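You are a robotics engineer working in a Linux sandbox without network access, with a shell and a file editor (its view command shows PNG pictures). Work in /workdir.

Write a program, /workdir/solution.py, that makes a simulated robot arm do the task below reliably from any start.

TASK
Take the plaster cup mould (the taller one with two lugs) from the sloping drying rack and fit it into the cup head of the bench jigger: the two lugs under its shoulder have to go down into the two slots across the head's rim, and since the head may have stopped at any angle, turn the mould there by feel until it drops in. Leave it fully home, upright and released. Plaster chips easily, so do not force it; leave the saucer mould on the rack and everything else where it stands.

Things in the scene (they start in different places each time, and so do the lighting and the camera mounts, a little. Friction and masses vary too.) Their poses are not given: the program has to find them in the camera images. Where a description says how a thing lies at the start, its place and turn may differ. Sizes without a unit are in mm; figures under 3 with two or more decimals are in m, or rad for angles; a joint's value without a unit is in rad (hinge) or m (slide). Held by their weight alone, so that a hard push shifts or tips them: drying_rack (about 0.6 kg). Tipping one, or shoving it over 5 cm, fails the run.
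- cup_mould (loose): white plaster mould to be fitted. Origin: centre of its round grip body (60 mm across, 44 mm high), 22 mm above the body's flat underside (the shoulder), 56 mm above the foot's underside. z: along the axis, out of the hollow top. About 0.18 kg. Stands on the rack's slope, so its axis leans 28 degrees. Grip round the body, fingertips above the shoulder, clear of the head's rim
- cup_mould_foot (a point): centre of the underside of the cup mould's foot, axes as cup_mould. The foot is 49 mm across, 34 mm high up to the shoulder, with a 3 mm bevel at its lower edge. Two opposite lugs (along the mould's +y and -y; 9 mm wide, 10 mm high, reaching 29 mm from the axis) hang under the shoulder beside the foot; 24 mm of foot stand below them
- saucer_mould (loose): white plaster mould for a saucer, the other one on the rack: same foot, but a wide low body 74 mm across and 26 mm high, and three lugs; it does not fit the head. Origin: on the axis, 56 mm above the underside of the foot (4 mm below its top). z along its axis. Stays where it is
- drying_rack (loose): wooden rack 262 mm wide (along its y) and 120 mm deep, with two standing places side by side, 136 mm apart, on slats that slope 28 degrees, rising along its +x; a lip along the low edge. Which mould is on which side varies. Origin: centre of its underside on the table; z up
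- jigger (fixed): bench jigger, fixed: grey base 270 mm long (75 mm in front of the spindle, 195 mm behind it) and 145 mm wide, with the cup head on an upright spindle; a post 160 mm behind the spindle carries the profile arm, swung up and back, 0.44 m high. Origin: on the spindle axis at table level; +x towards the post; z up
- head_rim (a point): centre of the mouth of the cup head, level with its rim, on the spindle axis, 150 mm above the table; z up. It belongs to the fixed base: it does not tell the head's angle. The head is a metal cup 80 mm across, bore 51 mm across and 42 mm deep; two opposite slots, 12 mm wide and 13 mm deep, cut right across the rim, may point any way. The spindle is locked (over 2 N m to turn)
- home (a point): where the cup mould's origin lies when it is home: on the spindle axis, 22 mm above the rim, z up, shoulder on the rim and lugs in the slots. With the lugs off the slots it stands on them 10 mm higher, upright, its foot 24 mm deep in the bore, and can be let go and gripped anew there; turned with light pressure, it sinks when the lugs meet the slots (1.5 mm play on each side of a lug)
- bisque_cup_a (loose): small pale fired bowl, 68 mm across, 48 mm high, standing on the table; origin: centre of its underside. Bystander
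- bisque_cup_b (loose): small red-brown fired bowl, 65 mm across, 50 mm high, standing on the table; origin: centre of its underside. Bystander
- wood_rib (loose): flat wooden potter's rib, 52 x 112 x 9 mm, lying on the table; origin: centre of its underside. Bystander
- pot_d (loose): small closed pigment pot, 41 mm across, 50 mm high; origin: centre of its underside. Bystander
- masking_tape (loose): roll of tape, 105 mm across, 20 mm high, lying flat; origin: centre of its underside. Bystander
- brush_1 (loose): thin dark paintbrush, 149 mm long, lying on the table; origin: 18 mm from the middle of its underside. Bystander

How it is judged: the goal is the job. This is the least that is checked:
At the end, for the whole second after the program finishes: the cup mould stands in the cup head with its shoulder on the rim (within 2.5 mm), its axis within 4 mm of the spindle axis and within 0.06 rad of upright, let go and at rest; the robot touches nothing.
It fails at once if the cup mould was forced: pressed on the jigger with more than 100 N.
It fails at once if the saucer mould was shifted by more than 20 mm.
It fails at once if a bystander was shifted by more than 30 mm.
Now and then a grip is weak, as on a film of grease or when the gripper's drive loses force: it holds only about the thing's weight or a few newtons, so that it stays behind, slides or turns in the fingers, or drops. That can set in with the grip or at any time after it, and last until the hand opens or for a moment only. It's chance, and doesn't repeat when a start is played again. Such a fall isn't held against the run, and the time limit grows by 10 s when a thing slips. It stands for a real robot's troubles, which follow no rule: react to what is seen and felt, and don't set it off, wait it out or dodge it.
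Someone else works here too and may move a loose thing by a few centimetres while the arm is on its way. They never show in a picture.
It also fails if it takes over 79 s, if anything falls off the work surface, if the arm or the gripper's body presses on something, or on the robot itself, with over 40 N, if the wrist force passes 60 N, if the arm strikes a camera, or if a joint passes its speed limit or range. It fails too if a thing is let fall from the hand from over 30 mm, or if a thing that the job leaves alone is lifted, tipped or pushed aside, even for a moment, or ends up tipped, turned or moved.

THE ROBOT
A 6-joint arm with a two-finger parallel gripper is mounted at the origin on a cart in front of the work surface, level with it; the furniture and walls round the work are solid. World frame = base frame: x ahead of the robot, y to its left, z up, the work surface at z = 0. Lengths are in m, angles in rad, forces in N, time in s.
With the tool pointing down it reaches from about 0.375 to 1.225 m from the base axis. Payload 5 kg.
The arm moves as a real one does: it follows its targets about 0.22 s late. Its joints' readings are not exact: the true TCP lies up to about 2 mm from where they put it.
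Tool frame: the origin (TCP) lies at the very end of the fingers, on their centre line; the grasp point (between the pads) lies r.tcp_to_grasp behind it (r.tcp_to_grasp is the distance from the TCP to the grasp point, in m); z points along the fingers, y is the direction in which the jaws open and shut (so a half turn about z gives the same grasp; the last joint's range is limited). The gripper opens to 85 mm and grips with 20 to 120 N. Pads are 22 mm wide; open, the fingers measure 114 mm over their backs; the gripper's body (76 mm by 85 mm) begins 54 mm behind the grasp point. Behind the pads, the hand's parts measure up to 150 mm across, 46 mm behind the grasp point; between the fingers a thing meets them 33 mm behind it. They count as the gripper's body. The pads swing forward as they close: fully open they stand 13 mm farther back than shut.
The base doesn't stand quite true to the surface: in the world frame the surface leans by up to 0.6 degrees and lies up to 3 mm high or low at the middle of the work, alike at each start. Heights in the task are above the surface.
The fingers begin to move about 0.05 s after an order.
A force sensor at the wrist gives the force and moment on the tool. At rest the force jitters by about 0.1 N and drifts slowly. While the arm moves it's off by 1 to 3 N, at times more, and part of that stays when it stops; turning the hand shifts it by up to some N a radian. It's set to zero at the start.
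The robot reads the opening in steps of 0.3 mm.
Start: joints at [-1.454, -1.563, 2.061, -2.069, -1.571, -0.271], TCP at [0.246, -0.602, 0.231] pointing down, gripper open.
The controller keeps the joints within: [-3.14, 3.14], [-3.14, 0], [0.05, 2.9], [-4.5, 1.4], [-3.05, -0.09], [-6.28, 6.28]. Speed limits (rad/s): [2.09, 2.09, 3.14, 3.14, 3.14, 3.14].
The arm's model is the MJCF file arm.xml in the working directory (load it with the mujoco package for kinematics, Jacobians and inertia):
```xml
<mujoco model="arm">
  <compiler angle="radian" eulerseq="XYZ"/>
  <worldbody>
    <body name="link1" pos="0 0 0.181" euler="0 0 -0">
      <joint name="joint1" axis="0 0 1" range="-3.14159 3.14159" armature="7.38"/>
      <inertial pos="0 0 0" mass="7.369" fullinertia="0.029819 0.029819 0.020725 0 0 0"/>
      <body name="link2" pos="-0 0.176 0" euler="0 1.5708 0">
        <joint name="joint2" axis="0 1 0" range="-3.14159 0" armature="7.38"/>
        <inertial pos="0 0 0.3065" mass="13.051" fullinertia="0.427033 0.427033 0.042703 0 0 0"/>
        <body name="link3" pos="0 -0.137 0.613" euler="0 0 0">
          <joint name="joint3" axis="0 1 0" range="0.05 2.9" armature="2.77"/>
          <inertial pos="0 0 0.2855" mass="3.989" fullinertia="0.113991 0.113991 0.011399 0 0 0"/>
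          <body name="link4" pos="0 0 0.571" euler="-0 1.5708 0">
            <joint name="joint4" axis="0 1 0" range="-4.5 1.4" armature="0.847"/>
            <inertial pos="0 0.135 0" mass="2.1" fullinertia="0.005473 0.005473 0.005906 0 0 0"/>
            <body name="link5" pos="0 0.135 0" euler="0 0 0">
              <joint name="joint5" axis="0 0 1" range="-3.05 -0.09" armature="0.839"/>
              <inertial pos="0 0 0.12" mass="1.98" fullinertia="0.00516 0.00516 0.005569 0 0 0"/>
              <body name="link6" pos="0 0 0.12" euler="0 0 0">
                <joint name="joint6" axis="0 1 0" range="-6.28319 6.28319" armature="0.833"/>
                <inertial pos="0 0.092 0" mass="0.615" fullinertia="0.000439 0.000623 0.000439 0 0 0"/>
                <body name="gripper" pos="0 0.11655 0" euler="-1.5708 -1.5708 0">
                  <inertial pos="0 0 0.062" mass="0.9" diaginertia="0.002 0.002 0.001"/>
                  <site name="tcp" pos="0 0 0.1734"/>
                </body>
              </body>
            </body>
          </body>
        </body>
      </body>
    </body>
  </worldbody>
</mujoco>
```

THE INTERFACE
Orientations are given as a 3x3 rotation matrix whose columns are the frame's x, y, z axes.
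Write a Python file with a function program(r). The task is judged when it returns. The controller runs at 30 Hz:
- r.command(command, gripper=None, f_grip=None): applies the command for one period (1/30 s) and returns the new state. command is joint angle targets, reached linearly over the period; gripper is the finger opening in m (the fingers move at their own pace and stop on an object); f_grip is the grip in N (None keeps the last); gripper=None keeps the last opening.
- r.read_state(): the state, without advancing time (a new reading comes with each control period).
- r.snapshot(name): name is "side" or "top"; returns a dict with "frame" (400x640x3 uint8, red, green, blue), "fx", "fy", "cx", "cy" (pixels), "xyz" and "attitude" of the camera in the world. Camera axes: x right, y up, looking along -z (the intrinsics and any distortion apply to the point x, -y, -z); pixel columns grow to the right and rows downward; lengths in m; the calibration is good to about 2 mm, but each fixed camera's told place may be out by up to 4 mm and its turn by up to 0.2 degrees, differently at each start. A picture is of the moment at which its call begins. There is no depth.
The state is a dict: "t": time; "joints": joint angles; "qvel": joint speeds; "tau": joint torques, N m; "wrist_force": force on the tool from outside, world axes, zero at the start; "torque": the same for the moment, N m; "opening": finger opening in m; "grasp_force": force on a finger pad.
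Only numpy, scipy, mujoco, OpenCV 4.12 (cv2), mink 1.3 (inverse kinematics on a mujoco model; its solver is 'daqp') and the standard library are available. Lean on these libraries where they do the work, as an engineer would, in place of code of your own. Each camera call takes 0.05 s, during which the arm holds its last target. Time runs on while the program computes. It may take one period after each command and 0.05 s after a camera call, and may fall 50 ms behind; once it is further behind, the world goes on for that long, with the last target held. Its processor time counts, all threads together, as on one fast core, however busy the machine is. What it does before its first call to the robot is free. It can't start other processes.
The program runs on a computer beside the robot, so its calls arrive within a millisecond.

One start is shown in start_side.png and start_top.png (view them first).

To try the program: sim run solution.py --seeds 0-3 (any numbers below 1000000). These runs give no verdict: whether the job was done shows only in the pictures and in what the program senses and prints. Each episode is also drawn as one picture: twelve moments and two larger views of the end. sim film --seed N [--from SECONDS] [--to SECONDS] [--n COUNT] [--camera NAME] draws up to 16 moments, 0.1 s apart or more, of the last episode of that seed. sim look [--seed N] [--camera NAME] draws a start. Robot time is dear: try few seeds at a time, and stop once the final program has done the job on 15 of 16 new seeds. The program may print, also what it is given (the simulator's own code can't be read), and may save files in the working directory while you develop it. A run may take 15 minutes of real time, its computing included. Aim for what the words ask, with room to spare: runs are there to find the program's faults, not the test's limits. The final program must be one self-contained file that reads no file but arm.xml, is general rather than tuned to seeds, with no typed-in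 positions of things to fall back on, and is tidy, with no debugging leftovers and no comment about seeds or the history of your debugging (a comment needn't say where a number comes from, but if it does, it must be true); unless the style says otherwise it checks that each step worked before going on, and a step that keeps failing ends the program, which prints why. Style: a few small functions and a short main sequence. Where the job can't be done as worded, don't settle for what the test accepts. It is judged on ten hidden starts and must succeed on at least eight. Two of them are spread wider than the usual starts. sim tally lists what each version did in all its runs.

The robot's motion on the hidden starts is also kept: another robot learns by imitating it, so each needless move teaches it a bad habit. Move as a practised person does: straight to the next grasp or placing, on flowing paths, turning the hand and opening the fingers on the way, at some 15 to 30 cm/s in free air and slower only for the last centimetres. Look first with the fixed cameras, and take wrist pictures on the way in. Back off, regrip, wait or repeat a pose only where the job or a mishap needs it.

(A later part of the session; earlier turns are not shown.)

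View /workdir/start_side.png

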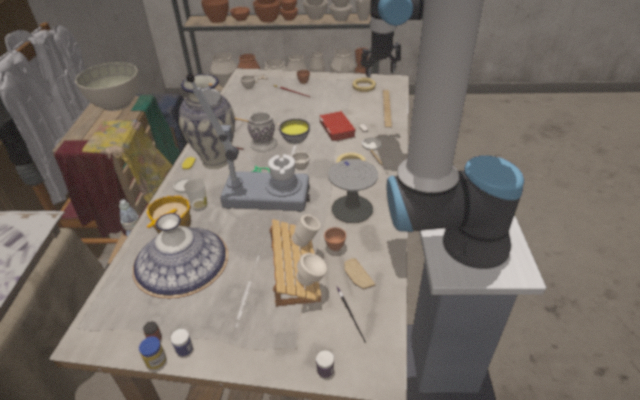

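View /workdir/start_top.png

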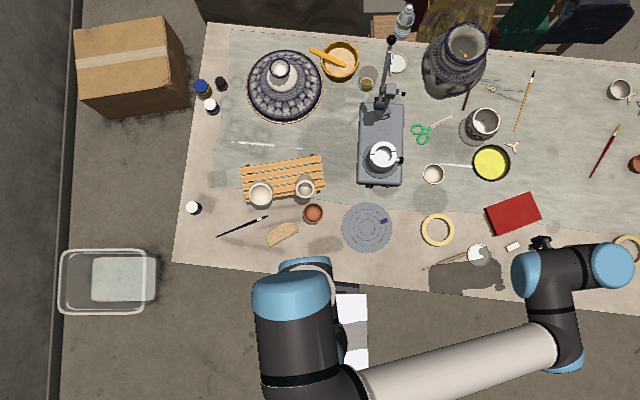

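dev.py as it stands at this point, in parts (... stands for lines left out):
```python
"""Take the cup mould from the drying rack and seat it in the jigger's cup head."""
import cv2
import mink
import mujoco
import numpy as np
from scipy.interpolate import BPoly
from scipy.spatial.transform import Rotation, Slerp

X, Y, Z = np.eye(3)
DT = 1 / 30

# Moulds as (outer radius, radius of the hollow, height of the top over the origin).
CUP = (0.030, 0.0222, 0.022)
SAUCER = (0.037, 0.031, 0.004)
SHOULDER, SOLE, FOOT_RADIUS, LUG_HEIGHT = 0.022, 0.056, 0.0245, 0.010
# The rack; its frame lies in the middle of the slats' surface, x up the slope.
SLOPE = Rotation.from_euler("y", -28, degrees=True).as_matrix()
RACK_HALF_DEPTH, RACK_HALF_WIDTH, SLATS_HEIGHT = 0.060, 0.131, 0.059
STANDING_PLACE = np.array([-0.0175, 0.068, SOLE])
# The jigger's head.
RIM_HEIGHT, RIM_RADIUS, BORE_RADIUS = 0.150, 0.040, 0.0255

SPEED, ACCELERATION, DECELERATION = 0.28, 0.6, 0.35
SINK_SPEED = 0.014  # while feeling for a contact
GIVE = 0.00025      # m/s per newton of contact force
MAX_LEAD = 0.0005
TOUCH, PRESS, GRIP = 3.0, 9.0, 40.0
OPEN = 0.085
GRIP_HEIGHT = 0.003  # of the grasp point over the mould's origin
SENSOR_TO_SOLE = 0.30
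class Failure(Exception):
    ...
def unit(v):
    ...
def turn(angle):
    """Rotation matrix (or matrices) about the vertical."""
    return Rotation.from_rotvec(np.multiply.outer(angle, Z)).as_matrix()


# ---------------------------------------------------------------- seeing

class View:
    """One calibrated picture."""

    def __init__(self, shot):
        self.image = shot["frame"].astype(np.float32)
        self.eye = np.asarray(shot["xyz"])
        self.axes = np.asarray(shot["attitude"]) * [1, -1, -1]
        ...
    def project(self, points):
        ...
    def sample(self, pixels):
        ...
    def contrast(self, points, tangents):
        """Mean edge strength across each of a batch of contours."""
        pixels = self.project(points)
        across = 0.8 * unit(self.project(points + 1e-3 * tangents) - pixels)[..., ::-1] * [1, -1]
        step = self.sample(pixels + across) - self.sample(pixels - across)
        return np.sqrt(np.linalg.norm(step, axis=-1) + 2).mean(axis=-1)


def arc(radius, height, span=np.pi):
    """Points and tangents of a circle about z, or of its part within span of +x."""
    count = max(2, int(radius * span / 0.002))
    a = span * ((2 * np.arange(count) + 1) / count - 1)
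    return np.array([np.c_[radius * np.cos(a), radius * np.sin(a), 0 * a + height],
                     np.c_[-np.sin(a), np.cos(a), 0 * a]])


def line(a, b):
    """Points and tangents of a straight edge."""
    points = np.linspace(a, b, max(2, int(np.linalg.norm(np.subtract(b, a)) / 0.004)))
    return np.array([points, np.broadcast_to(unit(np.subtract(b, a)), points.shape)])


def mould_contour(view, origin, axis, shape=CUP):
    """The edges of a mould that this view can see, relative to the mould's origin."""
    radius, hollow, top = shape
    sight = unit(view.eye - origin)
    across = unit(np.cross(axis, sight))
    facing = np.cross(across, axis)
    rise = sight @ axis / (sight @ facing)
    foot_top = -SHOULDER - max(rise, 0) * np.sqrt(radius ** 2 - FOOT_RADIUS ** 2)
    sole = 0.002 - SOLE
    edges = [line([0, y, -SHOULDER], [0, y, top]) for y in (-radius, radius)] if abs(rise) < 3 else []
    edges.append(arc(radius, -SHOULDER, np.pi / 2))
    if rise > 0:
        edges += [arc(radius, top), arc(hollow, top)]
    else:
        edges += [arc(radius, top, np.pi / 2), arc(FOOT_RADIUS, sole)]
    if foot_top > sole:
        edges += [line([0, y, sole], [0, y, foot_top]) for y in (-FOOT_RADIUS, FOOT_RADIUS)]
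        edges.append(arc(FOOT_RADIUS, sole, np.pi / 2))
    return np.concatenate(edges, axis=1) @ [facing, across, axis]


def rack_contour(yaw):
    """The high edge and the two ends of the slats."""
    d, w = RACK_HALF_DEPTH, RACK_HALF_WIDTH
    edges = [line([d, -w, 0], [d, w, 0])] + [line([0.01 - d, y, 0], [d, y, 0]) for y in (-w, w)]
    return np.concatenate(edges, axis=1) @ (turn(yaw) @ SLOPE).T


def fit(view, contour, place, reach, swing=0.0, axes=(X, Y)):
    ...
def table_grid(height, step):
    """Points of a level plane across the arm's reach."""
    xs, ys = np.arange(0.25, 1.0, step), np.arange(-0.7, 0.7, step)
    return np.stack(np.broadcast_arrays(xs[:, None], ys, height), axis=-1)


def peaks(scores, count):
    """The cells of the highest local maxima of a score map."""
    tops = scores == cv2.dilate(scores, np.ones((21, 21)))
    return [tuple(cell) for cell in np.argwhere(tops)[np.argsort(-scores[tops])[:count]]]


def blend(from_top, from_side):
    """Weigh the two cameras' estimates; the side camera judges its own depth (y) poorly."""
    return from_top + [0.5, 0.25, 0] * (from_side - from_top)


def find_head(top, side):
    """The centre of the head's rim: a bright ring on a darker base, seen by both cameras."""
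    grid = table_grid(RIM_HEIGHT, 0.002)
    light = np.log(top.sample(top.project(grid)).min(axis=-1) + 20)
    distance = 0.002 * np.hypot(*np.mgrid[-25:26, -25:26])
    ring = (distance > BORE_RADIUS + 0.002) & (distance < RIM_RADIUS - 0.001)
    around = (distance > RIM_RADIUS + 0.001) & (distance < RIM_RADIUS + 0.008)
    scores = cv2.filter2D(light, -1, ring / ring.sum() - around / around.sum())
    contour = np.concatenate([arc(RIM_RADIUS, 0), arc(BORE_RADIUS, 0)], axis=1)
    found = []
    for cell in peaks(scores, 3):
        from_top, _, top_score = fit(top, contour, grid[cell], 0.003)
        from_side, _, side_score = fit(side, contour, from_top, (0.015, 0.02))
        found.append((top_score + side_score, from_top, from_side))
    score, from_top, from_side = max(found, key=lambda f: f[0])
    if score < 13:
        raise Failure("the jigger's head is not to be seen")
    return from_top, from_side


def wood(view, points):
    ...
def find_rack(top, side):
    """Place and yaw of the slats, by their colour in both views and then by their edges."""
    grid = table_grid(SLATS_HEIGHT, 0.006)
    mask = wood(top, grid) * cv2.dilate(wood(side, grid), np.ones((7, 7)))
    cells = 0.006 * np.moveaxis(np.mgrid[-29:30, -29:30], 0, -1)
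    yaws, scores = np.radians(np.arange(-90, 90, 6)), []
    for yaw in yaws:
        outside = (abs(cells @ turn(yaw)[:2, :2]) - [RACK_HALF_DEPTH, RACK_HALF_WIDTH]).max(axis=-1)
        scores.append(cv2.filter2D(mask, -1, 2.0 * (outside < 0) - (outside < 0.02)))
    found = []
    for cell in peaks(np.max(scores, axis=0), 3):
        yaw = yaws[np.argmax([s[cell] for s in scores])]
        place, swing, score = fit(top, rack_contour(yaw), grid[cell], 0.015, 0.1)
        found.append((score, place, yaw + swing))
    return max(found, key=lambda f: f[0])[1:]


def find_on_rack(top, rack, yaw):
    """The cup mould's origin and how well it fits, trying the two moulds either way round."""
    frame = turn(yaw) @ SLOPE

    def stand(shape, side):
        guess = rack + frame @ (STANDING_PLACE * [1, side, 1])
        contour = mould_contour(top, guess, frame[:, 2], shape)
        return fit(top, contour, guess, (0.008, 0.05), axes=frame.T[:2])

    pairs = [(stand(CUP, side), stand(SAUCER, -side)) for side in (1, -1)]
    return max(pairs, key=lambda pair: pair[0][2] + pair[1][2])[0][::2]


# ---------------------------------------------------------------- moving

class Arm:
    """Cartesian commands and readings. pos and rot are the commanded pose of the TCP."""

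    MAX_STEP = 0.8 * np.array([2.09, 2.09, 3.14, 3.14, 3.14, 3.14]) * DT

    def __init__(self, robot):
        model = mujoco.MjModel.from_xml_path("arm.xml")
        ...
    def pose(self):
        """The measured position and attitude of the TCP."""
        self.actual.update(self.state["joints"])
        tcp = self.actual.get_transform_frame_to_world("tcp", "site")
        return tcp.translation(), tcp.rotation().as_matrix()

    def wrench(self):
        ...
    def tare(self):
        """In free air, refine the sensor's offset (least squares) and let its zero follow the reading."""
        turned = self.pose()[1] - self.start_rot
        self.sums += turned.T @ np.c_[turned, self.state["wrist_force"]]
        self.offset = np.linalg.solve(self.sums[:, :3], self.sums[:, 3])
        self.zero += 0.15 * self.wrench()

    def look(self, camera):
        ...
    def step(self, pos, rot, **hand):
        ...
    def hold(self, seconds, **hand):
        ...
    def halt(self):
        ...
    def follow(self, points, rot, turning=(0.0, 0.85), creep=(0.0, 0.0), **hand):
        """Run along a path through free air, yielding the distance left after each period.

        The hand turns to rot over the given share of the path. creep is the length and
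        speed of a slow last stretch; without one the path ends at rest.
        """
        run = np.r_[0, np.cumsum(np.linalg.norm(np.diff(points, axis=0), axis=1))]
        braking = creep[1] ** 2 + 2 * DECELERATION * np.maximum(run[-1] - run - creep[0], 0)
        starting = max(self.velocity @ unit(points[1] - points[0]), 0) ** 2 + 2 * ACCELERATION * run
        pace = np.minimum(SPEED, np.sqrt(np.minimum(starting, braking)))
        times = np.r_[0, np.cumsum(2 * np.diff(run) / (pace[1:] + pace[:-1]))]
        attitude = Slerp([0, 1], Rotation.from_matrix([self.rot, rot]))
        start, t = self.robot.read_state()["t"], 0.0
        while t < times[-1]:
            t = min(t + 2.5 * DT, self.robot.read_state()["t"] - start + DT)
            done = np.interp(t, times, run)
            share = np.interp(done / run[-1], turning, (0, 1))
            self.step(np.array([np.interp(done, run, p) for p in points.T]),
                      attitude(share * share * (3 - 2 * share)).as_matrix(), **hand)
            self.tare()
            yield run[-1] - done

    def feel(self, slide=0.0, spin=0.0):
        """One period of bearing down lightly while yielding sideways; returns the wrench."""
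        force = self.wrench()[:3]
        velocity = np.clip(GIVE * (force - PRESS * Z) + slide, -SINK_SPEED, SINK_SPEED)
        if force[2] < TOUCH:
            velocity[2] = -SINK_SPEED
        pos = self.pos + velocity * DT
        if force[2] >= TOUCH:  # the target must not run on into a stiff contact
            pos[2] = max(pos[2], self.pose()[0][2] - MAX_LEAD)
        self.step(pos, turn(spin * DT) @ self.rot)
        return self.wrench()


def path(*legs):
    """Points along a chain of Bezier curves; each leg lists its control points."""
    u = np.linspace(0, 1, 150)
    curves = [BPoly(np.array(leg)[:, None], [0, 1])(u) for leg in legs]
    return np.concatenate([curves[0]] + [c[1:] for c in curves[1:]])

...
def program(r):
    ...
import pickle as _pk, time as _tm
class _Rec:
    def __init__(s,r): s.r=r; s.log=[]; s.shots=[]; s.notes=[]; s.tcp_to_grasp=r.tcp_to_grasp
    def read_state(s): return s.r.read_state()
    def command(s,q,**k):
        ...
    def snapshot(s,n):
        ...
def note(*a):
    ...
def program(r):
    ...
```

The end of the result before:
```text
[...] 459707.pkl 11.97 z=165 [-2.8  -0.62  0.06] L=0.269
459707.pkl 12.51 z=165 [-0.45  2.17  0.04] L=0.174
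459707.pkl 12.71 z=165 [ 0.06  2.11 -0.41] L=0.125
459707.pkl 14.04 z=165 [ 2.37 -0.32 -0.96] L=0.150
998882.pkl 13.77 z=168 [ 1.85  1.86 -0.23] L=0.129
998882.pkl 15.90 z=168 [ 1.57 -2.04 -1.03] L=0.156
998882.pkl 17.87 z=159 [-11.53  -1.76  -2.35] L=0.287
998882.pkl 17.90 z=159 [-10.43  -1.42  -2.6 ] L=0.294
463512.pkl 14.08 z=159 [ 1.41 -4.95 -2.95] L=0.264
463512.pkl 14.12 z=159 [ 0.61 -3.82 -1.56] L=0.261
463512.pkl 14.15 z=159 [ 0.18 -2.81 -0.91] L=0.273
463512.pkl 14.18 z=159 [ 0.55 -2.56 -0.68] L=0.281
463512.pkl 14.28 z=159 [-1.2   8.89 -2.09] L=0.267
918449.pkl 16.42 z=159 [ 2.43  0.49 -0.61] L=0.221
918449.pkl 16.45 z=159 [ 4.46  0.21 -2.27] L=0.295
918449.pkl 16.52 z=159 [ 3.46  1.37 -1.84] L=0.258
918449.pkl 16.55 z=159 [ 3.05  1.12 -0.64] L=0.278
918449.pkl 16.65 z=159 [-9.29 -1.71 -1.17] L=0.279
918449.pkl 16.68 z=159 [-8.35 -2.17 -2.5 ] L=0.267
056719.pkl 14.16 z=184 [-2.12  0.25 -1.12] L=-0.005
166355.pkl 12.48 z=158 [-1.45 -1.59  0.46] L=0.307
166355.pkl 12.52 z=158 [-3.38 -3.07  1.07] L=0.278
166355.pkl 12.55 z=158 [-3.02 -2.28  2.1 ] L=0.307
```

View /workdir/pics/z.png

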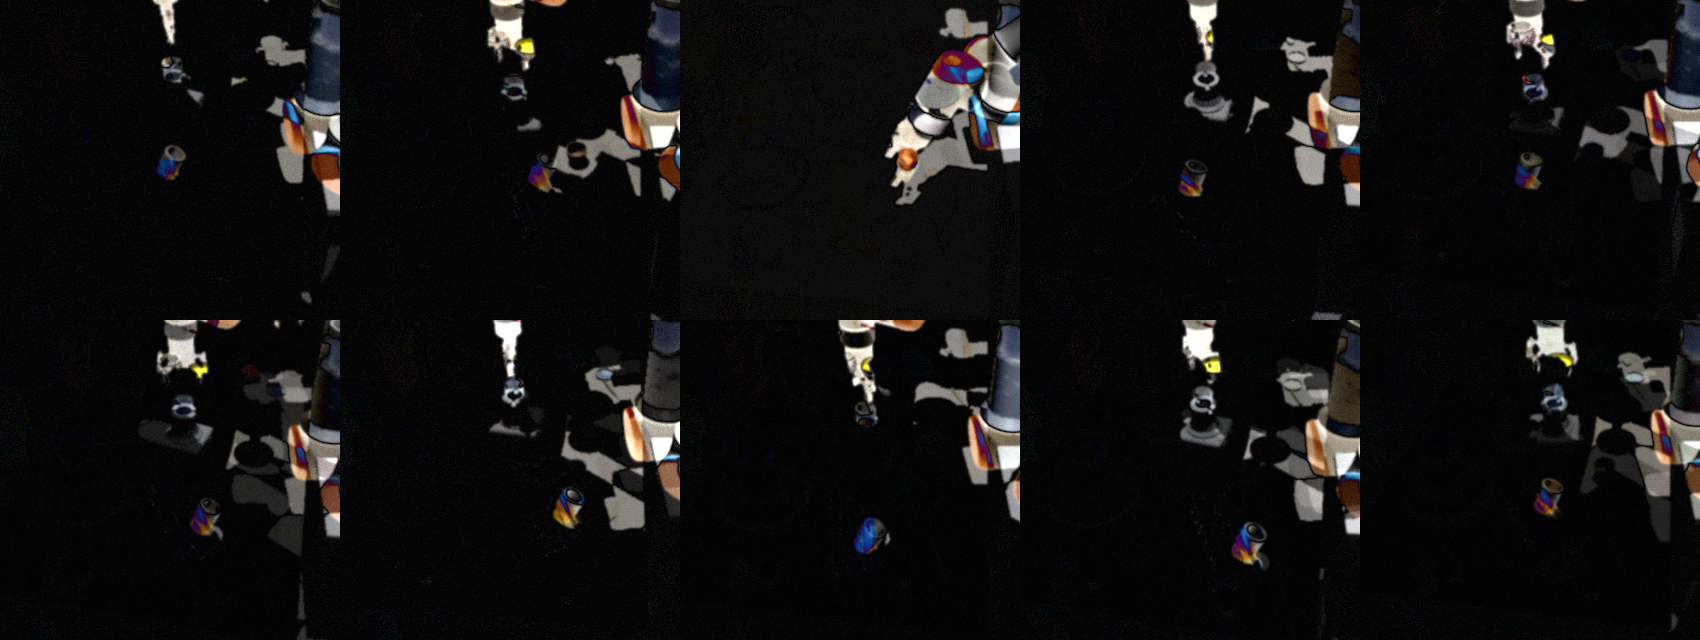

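```bash
cd /workdir; cat > solution.py <<'E'
"""Take the cup mould from the drying rack and seat it in the jigger's cup head.

The fixed cameras place the rack, the mould and the head to a few millimetres; the rest is
done by feel: the foot slides into the bore, and the mould is turned until its lugs drop in.
"""
from collections import namedtuple

import cv2
import mink
import mujoco
import numpy as np
from scipy.interpolate import BPoly
from scipy.spatial.transform import Rotation

X, Y, Z = np.eye(3)
DT = 1 / 30

# Moulds as (outer radius, radius of the hollow, height of the top over the origin).
CUP = (0.030, 0.0222, 0.022)
SAUCER = (0.037, 0.031, 0.004)
SHOULDER, SOLE = 0.022, 0.056  # below a mould's origin
FOOT_RADIUS, LUG_HEIGHT = 0.0245, 0.010
# The rack's frame lies in the middle of the slats' surface, with x up the slope.
SLOPE = Rotation.from_euler("y", -28, degrees=True).as_matrix()
RACK_HALF_DEPTH, RACK_HALF_WIDTH, SLATS_HEIGHT = 0.060, 0.131, 0.059
STANDING_PLACE = np.array([-0.0175, 0.068, SOLE])
RIM_HEIGHT, RIM_RADIUS, BORE_RADIUS = 0.150, 0.040, 0.0255
ON_LUGS, HOME = SHOULDER + LUG_HEIGHT, SHOULDER  # the mould's origin over the rim

SPEED, ACCELERATION, DECELERATION = 0.28, 0.6, 0.35
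SINK_SPEED, SLIDE_SPEED = 0.011, 0.005  # while feeling for the bore
SEARCH_SPIN, GENTLE_SPIN = 0.55, 0.2    # while feeling for the slots
GIVE = 0.00025                          # m/s of yielding per newton
TOUCH, FIRM, PRESS, BUMP = 3.0, 6.5, 10.0, 12.0  # N
BLOCKED = 0.4                           # N m: a lug against the side of its slot
GRIP, OPEN = 25.0, 0.085
SENSOR_TO_TCP = 0.28
TRIES = 4

# seen: the origin as the side camera alone places it; rack: the rack's place, if it stands there.
Mould = namedtuple("Mould", "origin axis seen rack")
# The held mould's origin and axis in the tool frame.
Hold = namedtuple("Hold", "origin axis")


class Failure(Exception):
    """The job cannot be finished."""


class Mishap(Exception):
    """The mould is not in the hand as it should be, and has to be fetched again."""


def unit(v):
    return v / np.linalg.norm(v, axis=-1, keepdims=True)


def turn(angle):
    """Rotation matrix (or matrices) about the vertical."""
    return Rotation.from_rotvec(np.multiply.outer(angle, Z)).as_matrix()


def swing(a, b):
    """The shortest rotation that takes direction a to direction b."""
    return Rotation.align_vectors(b, a)[0]


def azimuth(v):
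    return np.arctan2(v[1], v[0])


# ---------------------------------------------------------------- seeing

class View:
    """One calibrated picture."""

    def __init__(self, shot):
        self.image = shot["frame"].astype(np.float32)
        self.eye = np.asarray(shot["xyz"])
        self.axes = np.asarray(shot["attitude"]) * [1, -1, -1]
        self.focal = np.array([shot["fx"], shot["fy"]])
        self.centre = np.array([shot["cx"], shot["cy"]])

    def project(self, points):
        local = (points - self.eye) @ self.axes
        return local[..., :2] / local[..., 2:] * self.focal + self.centre

    def sample(self, pixels):
        return cv2.remap(self.image, pixels.astype(np.float32), None, cv2.INTER_LINEAR)

    def colour(self, points):
        return self.sample(self.project(points))

    def contrast(self, points, tangents):
        """Mean edge strength across each of a batch of contours."""
        pixels = self.project(points)
        across = 0.8 * unit(self.project(points + 1e-3 * tangents) - pixels)[..., ::-1] * [1, -1]
        step = self.sample(pixels + across) - self.sample(pixels - across)
        return np.sqrt(np.linalg.norm(step, axis=-1) + 2).mean(axis=-1)


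def arc(radius, height, span=np.pi):
    """Points and tangents of a circle about z, or of its part within span of +x."""
    count = int(radius * span / 0.002)
    a = span * ((2 * np.arange(count) + 1) / count - 1)
    return np.array([np.c_[radius * np.cos(a), radius * np.sin(a), np.full(count, height)],
                     np.c_[-np.sin(a), np.cos(a), np.zeros(count)]])


def line(a, b):
    """Points and tangents of a straight edge."""
    along = np.subtract(b, a)
    points = np.linspace(a, b, max(2, int(np.linalg.norm(along) / 0.004)))
    return np.array([points, np.broadcast_to(unit(along), points.shape)])


def mould_contour(view, origin, axis, shape):
    """The edges of a mould that this view can see, relative to the mould's origin."""
    radius, hollow, top = shape
    sight = unit(view.eye - origin)
    across = unit(np.cross(axis, sight))
    facing = np.cross(across, axis)
    rise = sight @ axis / (sight @ facing)
    foot_top = -SHOULDER - max(rise, 0) * np.sqrt(radius ** 2 - FOOT_RADIUS ** 2)
    sole = 0.002 - SOLE
    edges = [arc(radius, -SHOULDER, np.pi / 2)]
    if abs(rise) < 3:
        edges += [line([0, y, -SHOULDER], [0, y, top]) for y in (-radius, radius)]
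    if rise > 0:
        edges += [arc(radius, top), arc(hollow, top)]
    else:
        edges += [arc(radius, top, np.pi / 2), arc(FOOT_RADIUS, sole)]
    if foot_top > sole:
        edges += [line([0, y, sole], [0, y, foot_top]) for y in (-FOOT_RADIUS, FOOT_RADIUS)]
        edges.append(arc(FOOT_RADIUS, sole, np.pi / 2))
    return np.concatenate(edges, axis=1) @ [facing, across, axis]


def rack_contour(yaw):
    """The high edge and the two ends of the slats."""
    d, w = RACK_HALF_DEPTH, RACK_HALF_WIDTH
    edges = [line([d, -w, 0], [d, w, 0])] + [line([0.01 - d, y, 0], [d, y, 0]) for y in (-w, w)]
    return np.concatenate(edges, axis=1) @ (turn(yaw) @ SLOPE).T


def fit(view, contour, place, reach, yaw_reach=0.0, axes=(X, Y)):
    """Slide (along axes) and turn a contour onto the picture's edges; returns score, place, yaw."""
    best = np.zeros(3)
    span = np.array([*np.broadcast_to(reach, 2), yaw_reach])
    step = np.array([0.0025, 0.0025, 0.025])
    for _ in range(4):
        ticks = [b + s * np.arange(-round(r / s), round(r / s) + 1) for b, r, s in zip(best, span, step)]
        tries = np.stack(np.meshgrid(*ticks), axis=-1).reshape(-1, 3)
        points, tangents = contour[:, None] @ turn(-tries[:, 2])
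        scores = view.contrast(points + (place + tries[:, :2] @ axes)[:, None], tangents)
        best = tries[scores.argmax()]
        span, step = step * (span > 0) / 2, step / 2
    return scores.max(), place + best[:2] @ axes, best[2]


def fit_mould(view, origin, axis, reach, axes=(X, Y), shape=CUP):
    """Slide a mould with a known axis onto the picture; returns score, origin, axis."""
    score, origin, _ = fit(view, mould_contour(view, origin, axis, shape), origin, reach, axes=axes)
    return score, origin, axis


def best(results):
    """The result whose first item, its score, is highest."""
    return max(results, key=lambda result: result[0])


def table_grid(height, step):
    """Points of a level plane across the arm's reach."""
    xs, ys = np.arange(0.25, 1.0, step), np.arange(-0.7, 0.7, step)
    return np.stack(np.broadcast_arrays(xs[:, None], ys, height), axis=-1)


def peaks(scores, count):
    """The cells of the highest local maxima of a score map."""
    tops = scores == cv2.dilate(scores, np.ones((21, 21)))
    return [tuple(cell) for cell in np.argwhere(tops)[np.argsort(-scores[tops])[:count]]]


def blend(from_top, from_side):
    """Weigh the two cameras' estimates; the side camera judges its own depth (y) poorly."""
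    return from_top + [0.5, 0.25, 0] * (from_side - from_top)


def find_head(top, side):
    """The centre of the rim, a bright ring on a darker base, as each camera places it."""
    grid = table_grid(RIM_HEIGHT, 0.002)
    light = np.log(top.colour(grid).min(axis=-1) + 20)
    distance = 0.002 * np.hypot(*np.mgrid[-25:26, -25:26])
    ring = (distance > BORE_RADIUS + 0.002) & (distance < RIM_RADIUS - 0.001)
    around = (distance > RIM_RADIUS + 0.001) & (distance < RIM_RADIUS + 0.008)
    scores = cv2.filter2D(light, -1, ring / ring.sum() - around / around.sum())
    contour = np.concatenate([arc(RIM_RADIUS, 0), arc(BORE_RADIUS, 0)], axis=1)
    found = []
    for cell in peaks(scores, 3):
        top_score, from_top, _ = fit(top, contour, grid[cell], 0.003)
        side_score, from_side, _ = fit(side, contour, from_top, (0.018, 0.022))
        found.append((top_score + side_score, from_top, from_side))
    score, from_top, from_side = best(found)
    if score < 12:
        raise Failure("the jigger's head is not to be seen")
    return from_top, from_side


def wood(view, points):
    """How much the colour seen at these points is that of the rack, from 0 to 1."""
    red, green, blue = np.moveaxis(view.colour(points), -1, 0)
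    warmth = (red - blue) / (red + green + blue + 1)
    return np.clip((warmth - 0.11) / 0.06, 0, 1) * (green - blue > 0.3 * (red - blue))


def find_rack(top, side):
    """Place and yaw of the slats, by their colour in both views and then by their edges."""
    grid = table_grid(SLATS_HEIGHT, 0.006)
    mask = wood(top, grid) * cv2.dilate(wood(side, grid), np.ones((7, 7)))
    cells = 0.006 * np.moveaxis(np.mgrid[-29:30, -29:30], 0, -1)
    yaws, scores = np.radians(np.arange(-90, 90, 6)), []
    for yaw in yaws:
        outside = (abs(cells @ turn(yaw)[:2, :2]) - [RACK_HALF_DEPTH, RACK_HALF_WIDTH]).max(axis=-1)
        scores.append(cv2.filter2D(mask, -1, 2.0 * (outside < 0) - (outside < 0.02)))
    found = []
    for cell in peaks(np.max(scores, axis=0), 3):
        yaw = yaws[np.argmax([s[cell] for s in scores])]
        score, place, more = fit(top, rack_contour(yaw), grid[cell], 0.015, 0.1)
        found.append((score, place, yaw + more))
    return best(found)[1:]


def find_on_rack(top, side):
    """The cup mould on the rack, told from the saucer mould by its size; returns score, Mould."""
    rack, yaw = find_rack(top, side)
    frame = turn(yaw) @ SLOPE

    def stand(shape, hand):
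        guess = rack + frame @ (STANDING_PLACE * [1, hand, 1])
        return fit_mould(top, guess, frame[:, 2], (0.008, 0.05), frame.T[:2], shape)

    pairs = [(stand(CUP, hand), stand(SAUCER, -hand)) for hand in (1, -1)]
    top_score, origin, axis = max(pairs, key=lambda pair: pair[0][0] + pair[1][0])[0]
    side_score, seen, _ = fit_mould(side, origin, axis, 0.02)
    return top_score + side_score, Mould(blend(origin, seen), axis, seen, rack)


def follow_on_rack(side, mould):
    """The mould as the side camera now sees it, or None if it has not moved."""
    score, seen, _ = fit_mould(side, mould.seen, mould.axis, 0.06)
    shift = seen - mould.seen
    if np.linalg.norm(shift) < 0.004 or score < 1.1 * fit_mould(side, mould.seen, mould.axis, 0.002)[0]:
        return None
    _, rack, yaw = fit(side, rack_contour(azimuth(-mould.axis)), mould.rack + shift, 0.012, 0.3)
    _, seen, axis = fit_mould(side, seen, turn(yaw) @ mould.axis, 0.005)
    return Mould(mould.origin + seen - mould.seen, axis, seen, rack)


def find_fallen(top, side, scene):
    """The mould standing or lying where the top view has changed; returns score, Mould."""
    grid = table_grid(CUP[0], 0.003)
    change = np.linalg.norm(top.colour(grid) - scene.top.colour(grid), axis=-1)
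    change = cv2.GaussianBlur(np.clip(change, 0, 30), (0, 0), 6)
    found = []
    for spot in (grid[cell] for cell in peaks(change, 3)):
        sight = (top.eye - spot) / (top.eye - spot)[2]
        guesses = [(spot + (SOLE - CUP[0]) * sight, Z)]
        guesses += [(spot + 0.017 * axis, axis) for axis in turn(np.radians(np.arange(0, 360, 10))) @ X]
        fits = sorted((fit_mould(top, *guess, 0.025) for guess in guesses), key=lambda f: -f[0])
        for top_score, origin, axis in fits[:6]:
            middle = origin + 0.03 * sight + scene.side_error - scene.top_error
            side_score, seen, _ = fit_mould(side, middle, axis, (0.035, 0.003), np.array([sight, X]))
            found.append((top_score + side_score, Mould(seen - scene.side_error, axis, seen, None)))
    return best(found)


class Scene:
    """What the first look shows: the head, the mould, and how far each camera is out."""

    def __init__(self, top, side):
        from_top, from_side = find_head(top, side)
        self.top = top
        self.head = blend(from_top, from_side)
        self.top_error, self.side_error = from_top - self.head, from_side - self.head
        score, self.mould = find_on_rack(top, side)
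        if score < 10:
            raise Failure("the cup mould is not to be seen on the rack")


# ---------------------------------------------------------------- moving

def path(*legs):
    """Points along a chain of Bezier curves; each leg lists its control points."""
    curves = [BPoly(np.array(leg)[:, None], [0, 1])(np.linspace(0, 1, 150)) for leg in legs]
    return np.concatenate([curves[0]] + [c[1:] for c in curves[1:]])


def between(a, b, share):
    """An attitude of the hand between a and b that never leans more than they do."""
    lean_a, lean_b = swing(-Z, a[:, 2]), swing(-Z, b[:, 2])
    level_a, level_b = lean_a.as_matrix().T @ a, lean_b.as_matrix().T @ b
    lean = Rotation.from_rotvec((1 - share) * lean_a.as_rotvec() + share * lean_b.as_rotvec())
    return lean.as_matrix() @ turn(share * azimuth(level_b @ level_a[0])) @ level_a


class Arm:
    """Cartesian commands and readings. pos and rot are the commanded pose of the TCP."""

    MAX_STEP = 0.8 * np.array([2.09, 2.09, 3.14, 3.14, 3.14, 3.14]) * DT

    def __init__(self, robot):
        model = mujoco.MjModel.from_xml_path("arm.xml")
        self.target, self.actual = mink.Configuration(model), mink.Configuration(model)
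        self.task = mink.FrameTask("tcp", "site", position_cost=1.0, orientation_cost=0.3)
        self.robot = robot
        self.state = robot.read_state()
        self.target.update(self.state["joints"])
        self.pos, self.rot = self.start_pos, self.start_rot = self.pose()
        self.velocity = np.zeros(3)
        self.zero, self.offset = np.zeros(6), np.zeros(3)
        self.sums = np.c_[np.eye(3), np.zeros(3)]
        self.touching = False

    def pose(self):
        """The measured position and attitude of the TCP."""
        self.actual.update(self.state["joints"])
        tcp = self.actual.get_transform_frame_to_world("tcp", "site")
        return tcp.translation(), tcp.rotation().as_matrix()

    def wrench(self):
        """Contact force and moment: the reading less an offset that turns with the hand, less a zero."""
        turned = (self.pose()[1] - self.start_rot) @ self.offset
        return np.r_[self.state["wrist_force"] - turned, self.state["torque"]] - self.zero

    def tare(self):
        """In free air, refine the sensor's offset (least squares) and let its zero follow the reading."""
        turned = self.pose()[1] - self.start_rot
        self.sums += turned.T @ np.c_[turned, self.state["wrist_force"]]
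        self.offset = np.linalg.solve(self.sums[:, :3], self.sums[:, 3])
        self.zero += 0.15 * self.wrench()

    def holding(self):
        return abs(self.state["opening"] - 2 * CUP[0]) < 0.005

    def look(self, camera):
        return View(self.robot.snapshot(camera))

    def step(self, pos, rot, **hand):
        """Command a pose of the TCP for one period."""
        self.velocity, self.pos, self.rot = (pos - self.pos) / DT, pos, rot
        before = self.target.q
        self.task.set_target(mink.SE3.from_rotation_and_translation(mink.SO3.from_matrix(rot), pos))
        for _ in range(2):
            self.target.integrate_inplace(mink.solve_ik(self.target, [self.task], DT, "daqp", 1e-6), DT)
        change = self.target.q - before
        self.target.update(before + change / max(1, *abs(change) / self.MAX_STEP))
        self.state = self.robot.command(self.target.q, **hand)

    def wait(self, seconds, **hand):
        for _ in range(round(seconds / DT)):
            self.step(self.pos, self.rot, **hand)

    def halt(self):
        """Stop where the arm is, not at the target that runs ahead of it."""
        self.step(*self.pose())
        self.wait(0.2)

    def follow(self, points, rot, turning=(0.0, 0.85), creep=0.0, **hand):
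        """Run along a path through free air, yielding the distance left after each period.

        The hand turns to rot over the given share of the path. The path ends at rest or,
        if creep gives a length, with a last stretch at the speed of feeling.
        """
        run = np.r_[0, np.cumsum(np.linalg.norm(np.diff(points, axis=0), axis=1))]
        first = np.clip(self.velocity @ unit(points[1] - points[0]), 0, SPEED)
        last = SINK_SPEED if creep else 0.0
        pace = np.sqrt(np.minimum(first ** 2 + 2 * ACCELERATION * run,
                                  last ** 2 + 2 * DECELERATION * np.maximum(run[-1] - run - creep, 0)))
        pace = np.minimum(pace, SPEED)
        times = np.r_[0, np.cumsum(2 * np.diff(run) / (pace[1:] + pace[:-1]))]
        start_rot, start, t = self.rot, self.robot.read_state()["t"], 0.0
        while t < times[-1]:
            t = min(t + 2.5 * DT, self.robot.read_state()["t"] - start + DT)
            done = np.interp(t, times, run)
            share = np.interp(done / run[-1], turning, (0, 1))
            self.step(np.array([np.interp(done, run, p) for p in points.T]),
                      between(start_rot, rot, share * share * (3 - 2 * share)), **hand)
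            self.tare()
            yield run[-1] - done

    def move(self, points, rot, **options):
        for _ in self.follow(points, rot, **options):
            pass

    def feel(self, slide=0.0, spin=0.0):
        """One period of bearing down lightly while yielding sideways; returns the wrench."""
        force = self.wrench()[:3]
        was_touching, self.touching = self.touching, force[2] > TOUCH
        velocity = np.clip(GIVE * force + slide, -SINK_SPEED, SINK_SPEED)
        velocity[2] = GIVE * min(force[2] - PRESS, 4) if self.touching else -SINK_SPEED
        pos = self.pos + velocity * DT
        if self.touching and (not was_touching or force[2] > 2 * PRESS):
            pos[2] = max(pos[2], self.pose()[0][2] - 0.0004)  # take back the target's lead
        self.step(pos, turn(spin * DT) @ self.rot)
        return self.wrench()


# ---------------------------------------------------------------- the job

def grip_pose(arm, origin, axis):
    """The TCP pose that takes the mould round its body: along its axis, or aslant if it lies."""
    back, clearance = (axis, 0.003) if axis[2] > 0.5 else (unit(Z + 0.7 * axis), 0.010)
    jaws = unit(np.cross(Z, axis) if axis[2] < 0.99 else arm.rot[:, 1] * [1, 1, 0])
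    jaws = jaws if jaws @ arm.rot[:, 1] >= 0 else -jaws
    return origin + (clearance - arm.robot.tcp_to_grasp) * back, np.c_[np.cross(back, jaws), jaws, -back]


def reach(arm, mould):
    """Bring the open fingers round the mould, or return its new pose if it is moved on the way."""
    goal, rot = grip_pose(arm, mould.origin, mould.axis)
    back, way = -rot[:, 2], (goal - arm.pos) * [1, 1, 0]
    far = np.linalg.norm(way)
    lead = arm.pos + 0.3 * way + 0.12 * far * (X + Z)
    entry = goal + 0.06 * back
    points = path([arm.pos, lead, entry + min(0.16, 0.02 + 0.3 * far) * back, entry], [entry, goal])
    looks = [d for d in (0.35, 0.075) if mould.rack is not None and d < far + 0.06]
    for left in arm.follow(points, rot, gripper=OPEN):
        if left < 0.1 and arm.wrench()[:3] @ back > BUMP:
            arm.halt()
            raise Mishap("the fingers met something on the way to the mould")
        if looks and left < looks[0]:
            looks.pop(0)
            moved = follow_on_rack(arm.look("side"), mould)
            if moved:
                if left < 0.2:
                    arm.halt()
                return moved
    return None


def close_on(arm, origin, axis):
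    """Grip the mould once the arm has caught up with its target."""
    arm.wait(0.15)
    arm.wait(0.35, gripper=0.0, f_grip=GRIP)
    if not arm.holding():
        raise Mishap("the fingers did not close on the mould's body")
    return Hold((origin - arm.pos) @ arm.rot, axis @ arm.rot)


def pick(arm, mould):
    for _ in range(TRIES):
        moved = reach(arm, mould)
        if not moved:
            return close_on(arm, mould.origin, mould.axis)
        mould = moved
    raise Failure("the mould does not stay still")


def upright(arm, hold, head):
    """The nearest attitude that holds the mould upright with the wrist clear of the jigger's post."""
    rot = swing(arm.rot @ hold.axis, Z).as_matrix() @ arm.rot
    if rot[2, 2] < -0.8:
        return rot
    lean = azimuth(rot[:, 2]) - azimuth(head)
    return turn(np.pi / 2 - lean % np.pi) @ rot


def carry(arm, hold, head):
    """Lift the mould clear, set it upright on the way and bring its foot just over the bore."""
    rot = upright(arm, hold, head)
    goal = head + (SOLE + 0.003) * Z - rot @ hold.origin
    entry, out = goal + 0.017 * Z, -arm.rot[:, 2]
    clear = arm.pos + 0.025 * out
    rise = max(goal[2] + 0.07 - arm.pos[2], 0.08)
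    points = path([arm.pos, clear],
                  [clear, clear + 0.055 * out, clear + 0.035 * out + rise * Z, entry + 0.09 * Z, entry],
                  [entry, goal])
    lower(arm, points, rot)


def lower(arm, points, rot):
    """Follow a path that ends over the bore, minding the grip and an early touch."""
    for left in arm.follow(points, rot, turning=(0.1, 0.8), creep=0.005):
        if arm.state["opening"] < 0.045:
            arm.halt()
            raise Mishap("the mould slipped out of the fingers")
        if left < 0.03 and arm.wrench()[2] > FIRM:
            return


def height(arm, hold, head):
    """The held mould's origin over the rim."""
    pos, rot = arm.pose()
    return (pos + rot @ hold.origin - head)[2]


def enter_bore(arm, hold, head):
    """Sink the foot into the bore, sliding it away from where it meets the rim. True if it is in."""
    lever = arm.rot @ (SENSOR_TO_TCP * Z + hold.origin - SOLE * hold.axis)
    start, wrench, stuck = arm.pos, np.zeros(6), 0.0
    while stuck < 5.0 and np.linalg.norm((arm.pos - start)[:2]) < 0.02 and arm.holding():
        slide, depth = 0.0, SOLE - height(arm, hold, head)
        if depth > 0.014 and arm.touching or depth > SOLE - HOME + 0.005:
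            return True
        if wrench[2] > TOUCH:
            moment = wrench[3:] - np.cross(lever, wrench[:3])
            slide = -SLIDE_SPEED * unit(np.cross(Z, moment))
            stuck += DT
        wrench += 0.5 * (arm.feel(slide) - wrench)
    if not arm.holding() and depth < 0.014:
        raise Mishap("the mould slipped out of the fingers")
    return depth > 0.007 or np.linalg.norm(wrench[:2]) > PRESS


def see_hold(arm, hold, scene):
    """Raise the mould from the rim and see how it has slid or swung between the pads."""
    arm.move(path([arm.pos, arm.pos + 0.025 * Z]), arm.rot)
    arm.wait(0.2)
    side, (pos, rot) = arm.look("side"), arm.pose()
    guess = pos + rot @ hold.origin + scene.side_error
    axes = Rotation.from_rotvec(np.outer(np.radians(np.arange(-30, 31, 3)), rot[:, 1])).apply(rot @ hold.axis)
    _, origin, axis = best(fit_mould(side, guess, axis, (0.012, 0.018), rot.T[::2]) for axis in axes)
    return Hold((origin - scene.side_error - pos) @ rot, axis @ rot)


def insert(arm, hold, scene):
    """Get the carried mould's foot into the bore; returns how the mould is held."""
    for _ in range(TRIES):
        if enter_bore(arm, hold, scene.head):
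            return hold
        hold = see_hold(arm, hold, scene)
        rot = upright(arm, hold, scene.head)
        goal = scene.head + (SOLE + 0.008) * Z - rot @ hold.origin
        lower(arm, path([arm.pos, arm.pos + 0.02 * Z, goal + 0.04 * Z, goal]), rot)
    raise Failure("the mould's foot does not go into the bore")


def bear_down(arm, floor):
    """Press until the mould stands firm, easing any twist. False if the hand only slides on."""
    wrench, firm = arm.wrench(), 0
    for _ in range(round(3.0 / DT)):
        wrench = arm.feel(spin=0.2 * wrench[5])
        firm = firm + 1 if wrench[2] > FIRM else 0
        if firm >= 3 or arm.pose()[0][2] < floor:
            break
    return firm >= 3


def twist(arm, way, limit):
    """Turn under light pressure until the mould gives way or is blocked; returns angle, blocked."""
    angle, spin, blocked = 0.0, 0.0, False
    while angle < limit and not blocked and arm.wrench()[2] > TOUCH:
        spin = min(spin + 0.06, GENTLE_SPIN if angle < 0.16 else SEARCH_SPIN)
        blocked = -way * arm.feel(spin=way * spin)[5] > BLOCKED
        angle += spin * DT
    arm.rot = turn(0.0 if blocked else 0.03 * way * spin / SEARCH_SPIN) @ arm.pose()[1]
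    return angle, blocked


def turn_home(arm):
    """Turn the mould until it drops in. True once it neither turns nor sinks any further."""
    way = 1.0 if arm.state["joints"][5] > 0 else -1.0  # towards the middle of the last joint's range
    floor, left = arm.pose()[0][2] - LUG_HEIGHT - 0.003, 1.4 * np.pi
    if not bear_down(arm, floor):
        return False
    while left > 0 and arm.holding():
        level = arm.pose()[0][2]
        angle, blocked = twist(arm, way, left)
        left -= angle
        if not bear_down(arm, floor):
            return False
        if blocked and arm.pose()[0][2] > level - 0.001:
            return True
    return False


def regrip(arm, head):
    """Let the mould stand in the bore and grip it anew from straight above."""
    origin = head + ON_LUGS * Z
    goal, rot = grip_pose(arm, origin, Z)
    arm.wait(0.3, gripper=OPEN)
    if arm.rot[2, 2] > -0.99:
        out = arm.pos - 0.07 * arm.rot[:, 2]
        points = path([arm.pos, out, out + 0.05 * Z, goal + 0.12 * Z, goal + 0.04 * Z], [goal + 0.04 * Z, goal])
    else:
        points = path([arm.pos, goal + 0.005 * Z, goal])
    arm.move(points, rot, turning=(0.2, 0.75), creep=0.003)
    return close_on(arm, origin, Z)


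def seat(arm, hold, head):
    """Turn the mould home, gripping it anew if it is held aslant or the grip does not serve."""
    if arm.rot[2, 2] < -0.99 and turn_home(arm) and abs(height(arm, hold, head) - HOME) < 0.006:
        return
    for _ in range(TRIES):
        regrip(arm, head)
        if turn_home(arm):
            return
    raise Failure("the lugs do not go down into the slots")


def let_go(arm):
    """Open the fingers and draw them clear."""
    arm.wait(0.2, gripper=OPEN)
    arm.move(path([arm.pos, arm.pos - 0.07 * arm.rot[:, 2]]), arm.rot)
    arm.wait(0.2)


def find_again(arm, mould, scene):
    """Find a mould that got away: left on the rack, or else by a look with the arm out of the way."""
    let_go(arm)
    if mould.rack is not None and np.linalg.norm(arm.pos - mould.origin) < 0.25:
        side = arm.look("side")
        _, seen, _ = fit_mould(side, mould.seen, mould.axis, 0.06)
        if np.linalg.norm(seen - mould.seen) < 0.01:
            return mould._replace(origin=mould.origin + seen - mould.seen, seen=seen)
    above = max(0.34 - arm.pos[2], 0.02) * Z
    arm.move(path([arm.pos, arm.pos + 1.5 * above, arm.start_pos + 0.15 * (X + Y + Z), arm.start_pos]),
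             arm.start_rot, turning=(0.15, 0.95))
    arm.wait(0.3)
    top, side = arm.look("top"), arm.look("side")
    in_head = scene.head + ON_LUGS * Z
    in_head_score = (fit_mould(top, in_head + scene.top_error, Z, 0.003)[0]
                     + fit_mould(side, in_head + scene.side_error, Z, (0.003, 0.012), (X, Z))[0])
    score, mould = best([find_on_rack(top, side), find_fallen(top, side, scene),
                         (in_head_score, Mould(in_head, Z, None, None))])
    if score < 10:
        raise Failure("the mould got away and is not to be seen")
    return mould


def fit_in_head(arm, mould, scene):
    hold = pick(arm, mould)
    if np.linalg.norm(mould.origin - scene.head) > 0.05:
        carry(arm, hold, scene.head)
        hold = insert(arm, hold, scene)
    seat(arm, hold, scene.head)
    let_go(arm)


def program(r):
    arm = Arm(r)
    try:
        scene = Scene(arm.look("top"), arm.look("side"))
        mould = scene.mould
        for _ in range(TRIES):
            try:
                return fit_in_head(arm, mould, scene)
            except Mishap as mishap:
                print(f"Fetching the mould again: {mishap}.")
                mould = find_again(arm, mould, scene)
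        raise Failure("the mould keeps getting away")
    except Failure as failure:
        print(f"Stopped: {failure}.")
E
cat > trace.py <<'E'

def _wrap(n):
    f=globals()[n]
    def g(*a,**k):
        out=f(*a,**k)
        A=[x for x in a if isinstance(x,Arm)]
        note(n,out if n not in('carry',) else '',*([np.round(A[0].pose()[0]*1e3,1),np.round(A[0].wrench()[[0,1,2,5]],2)] if A else []))
        return out
    globals()[n]=g
for _n in 'follow_on_rack enter_bore twist turn_home regrip see_hold find_again find_fallen find_on_rack'.split(): _wrap(_n)
E
cat solution.py logger.py trace.py > dev.py; sim run dev.py --seeds 2,6,8,9 && python plot.py -1 4 30
```

View /workdir/pics/plot.png

```text
seed 2: ran (20.54 s, 0.21 s of it while the program computed)
  peaks (forces smoothed over 0.04 s; joint_speed as a share of its limit): {'wrist_N': 19.9, 'joint_speed': 0.43}
  printed:
    0.31 find_on_rack (np.float32(15.129252), Mould(origin=array([0.5282, 0.2719, 0.1004]), axis=array([-0.4642, -0.0702,  0.8829]), seen=array([0.5282, 0.2771, 0.1004]), rack=array([0.5794, 0.2089, 0.059 ])))
    3.02 follow_on_rack None
    4.01 follow_on_rack None
    12.14 enter_bore True [562.7 -94.7 165.2] [-1.64  1.69 12.18 -0.03]
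    16.21 twist (1.8419999999999983, np.False_) [558.7 -98.8 165. ] [-2.63 -3.34  0.73  0.07]
    17.94 twist (0.11200000000000002, np.True_) [558.3 -99.6 155.4] [-2.25 -7.06  6.67  0.45]
    18.04 turn_home True [558.3 -99.6 155.4] [-3.34 -5.4   9.29  1.4 ]
    /workdir/logs/1799222122198963826.pkl
seed 6: ran (19.51 s, 0.31 s of it while the program computed)
  peaks (forces smoothed over 0.04 s; joint_speed as a share of its limit): {'wrist_N': 13.62, 'joint_speed': 0.35}
  printed:
    0.30 find_on_rack (np.float32(14.941286), Mould(origin=array([0.5741, 0.1385, 0.1004]), axis=array([-0.3353, -0.3286,  0.8829]), seen=array([0.5735, 0.1385, 0.1004]), rack=array([0.5598, 0.213 , 0.059 ])))
    2.58 follow_on_rack None
    3.61 follow_on_rack None
    10.04 enter_bore True [ 583.9 -106.7  167.2] [-2.12  2.25 10.49 -0.02]
    14.84 twist (2.2453333333333343, np.False_) [ 583.6 -106.5  166.7] [ 1.39  1.54  0.09 -0.03]
    16.48 twist (0.09866666666666668, np.False_) [ 584.2 -106.4  157.4] [ 7.27 -0.04  2.62 -0.32]
    16.68 twist (0.002, np.True_) [ 584.3 -106.5  157.3] [ 3.4   0.9   6.5  -0.63]
    17.01 turn_home True [ 584.4 -106.4  157.3] [-0.03 -0.18  8.42 -0.12]
    /workdir/logs/1799222120253017130.pkl
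seed 8: ran (20.13 s, 0.23 s of it while the program computed)
  peaks (forces smoothed over 0.04 s; joint_speed as a share of its limit): {'wrist_N': 15.66, 'joint_speed': 0.38}
  printed:
    0.33 find_on_rack (np.float32(16.9137), Mould(origin=array([0.5426, 0.1534, 0.1004]), axis=array([-0.4066, -0.2347,  0.8829]), seen=array([0.5422, 0.1468, 0.1004]), rack=array([0.5434, 0.2376, 0.059 ])))
    2.62 follow_on_rack None
    3.63 follow_on_rack None
    10.67 enter_bore True [ 546.4 -165.7  168.7] [-1.71  2.46 10.54 -0.01]
    15.63 twist (2.337000000000002, np.False_) [ 550.  -165.4  168.2] [ 5.2   2.3   1.91 -0.23]
    17.47 twist (0.13866666666666666, np.True_) [ 550.8 -165.3  158.7] [ 5.84 -1.1   3.4  -0.43]
    17.63 turn_home True [ 550.9 -165.3  158.6] [ 2.13  0.68  8.37 -0.65]
    /workdir/logs/1799222123775218561.pkl
seed 9: ran (18.06 s, 0.23 s of it while the program computed)
  peaks (forces smoothed over 0.04 s; joint_speed as a share of its limit): {'wrist_N': 13.12, 'joint_speed': 0.42}
  printed:
    0.33 find_on_rack (np.float32(16.673016), Mould(origin=array([0.4983, 0.1239, 0.1002]), axis=array([-0.4598, -0.0947,  0.8829]), seen=array([0.4965, 0.1286, 0.1002]), rack=array([0.5279, 0.1946, 0.059 ])))
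    2.51 follow_on_rack None
    3.49 follow_on_rack None
    10.76 enter_bore True [ 558.3 -160.3  165.2] [-2.86  1.94 15.15 -0.01]
    13.66 twist (1.2003333333333324, np.False_) [ 557.7 -162.8  165. ] [-0.73 -6.27  1.3   0.08]
    15.39 twist (0.11866666666666668, np.True_) [ 557.9 -163.7  155.5] [ 2.37 -5.59  3.6   0.54]
    15.56 turn_home True [ 557.9 -163.8  155.4] [ 0.59 -3.03  8.51  0.67]
    /workdir/logs/1799222123337813796.pkl
seed 2 drawn, picture: /workdir/pics/film_38_2.png
seed 6 drawn, picture: /workdir/pics/film_38_6.png
seed 8 drawn, picture: /workdir/pics/film_38_8.png
seed 9 drawn, picture: /workdir/pics/film_38_9.png
4 run
```

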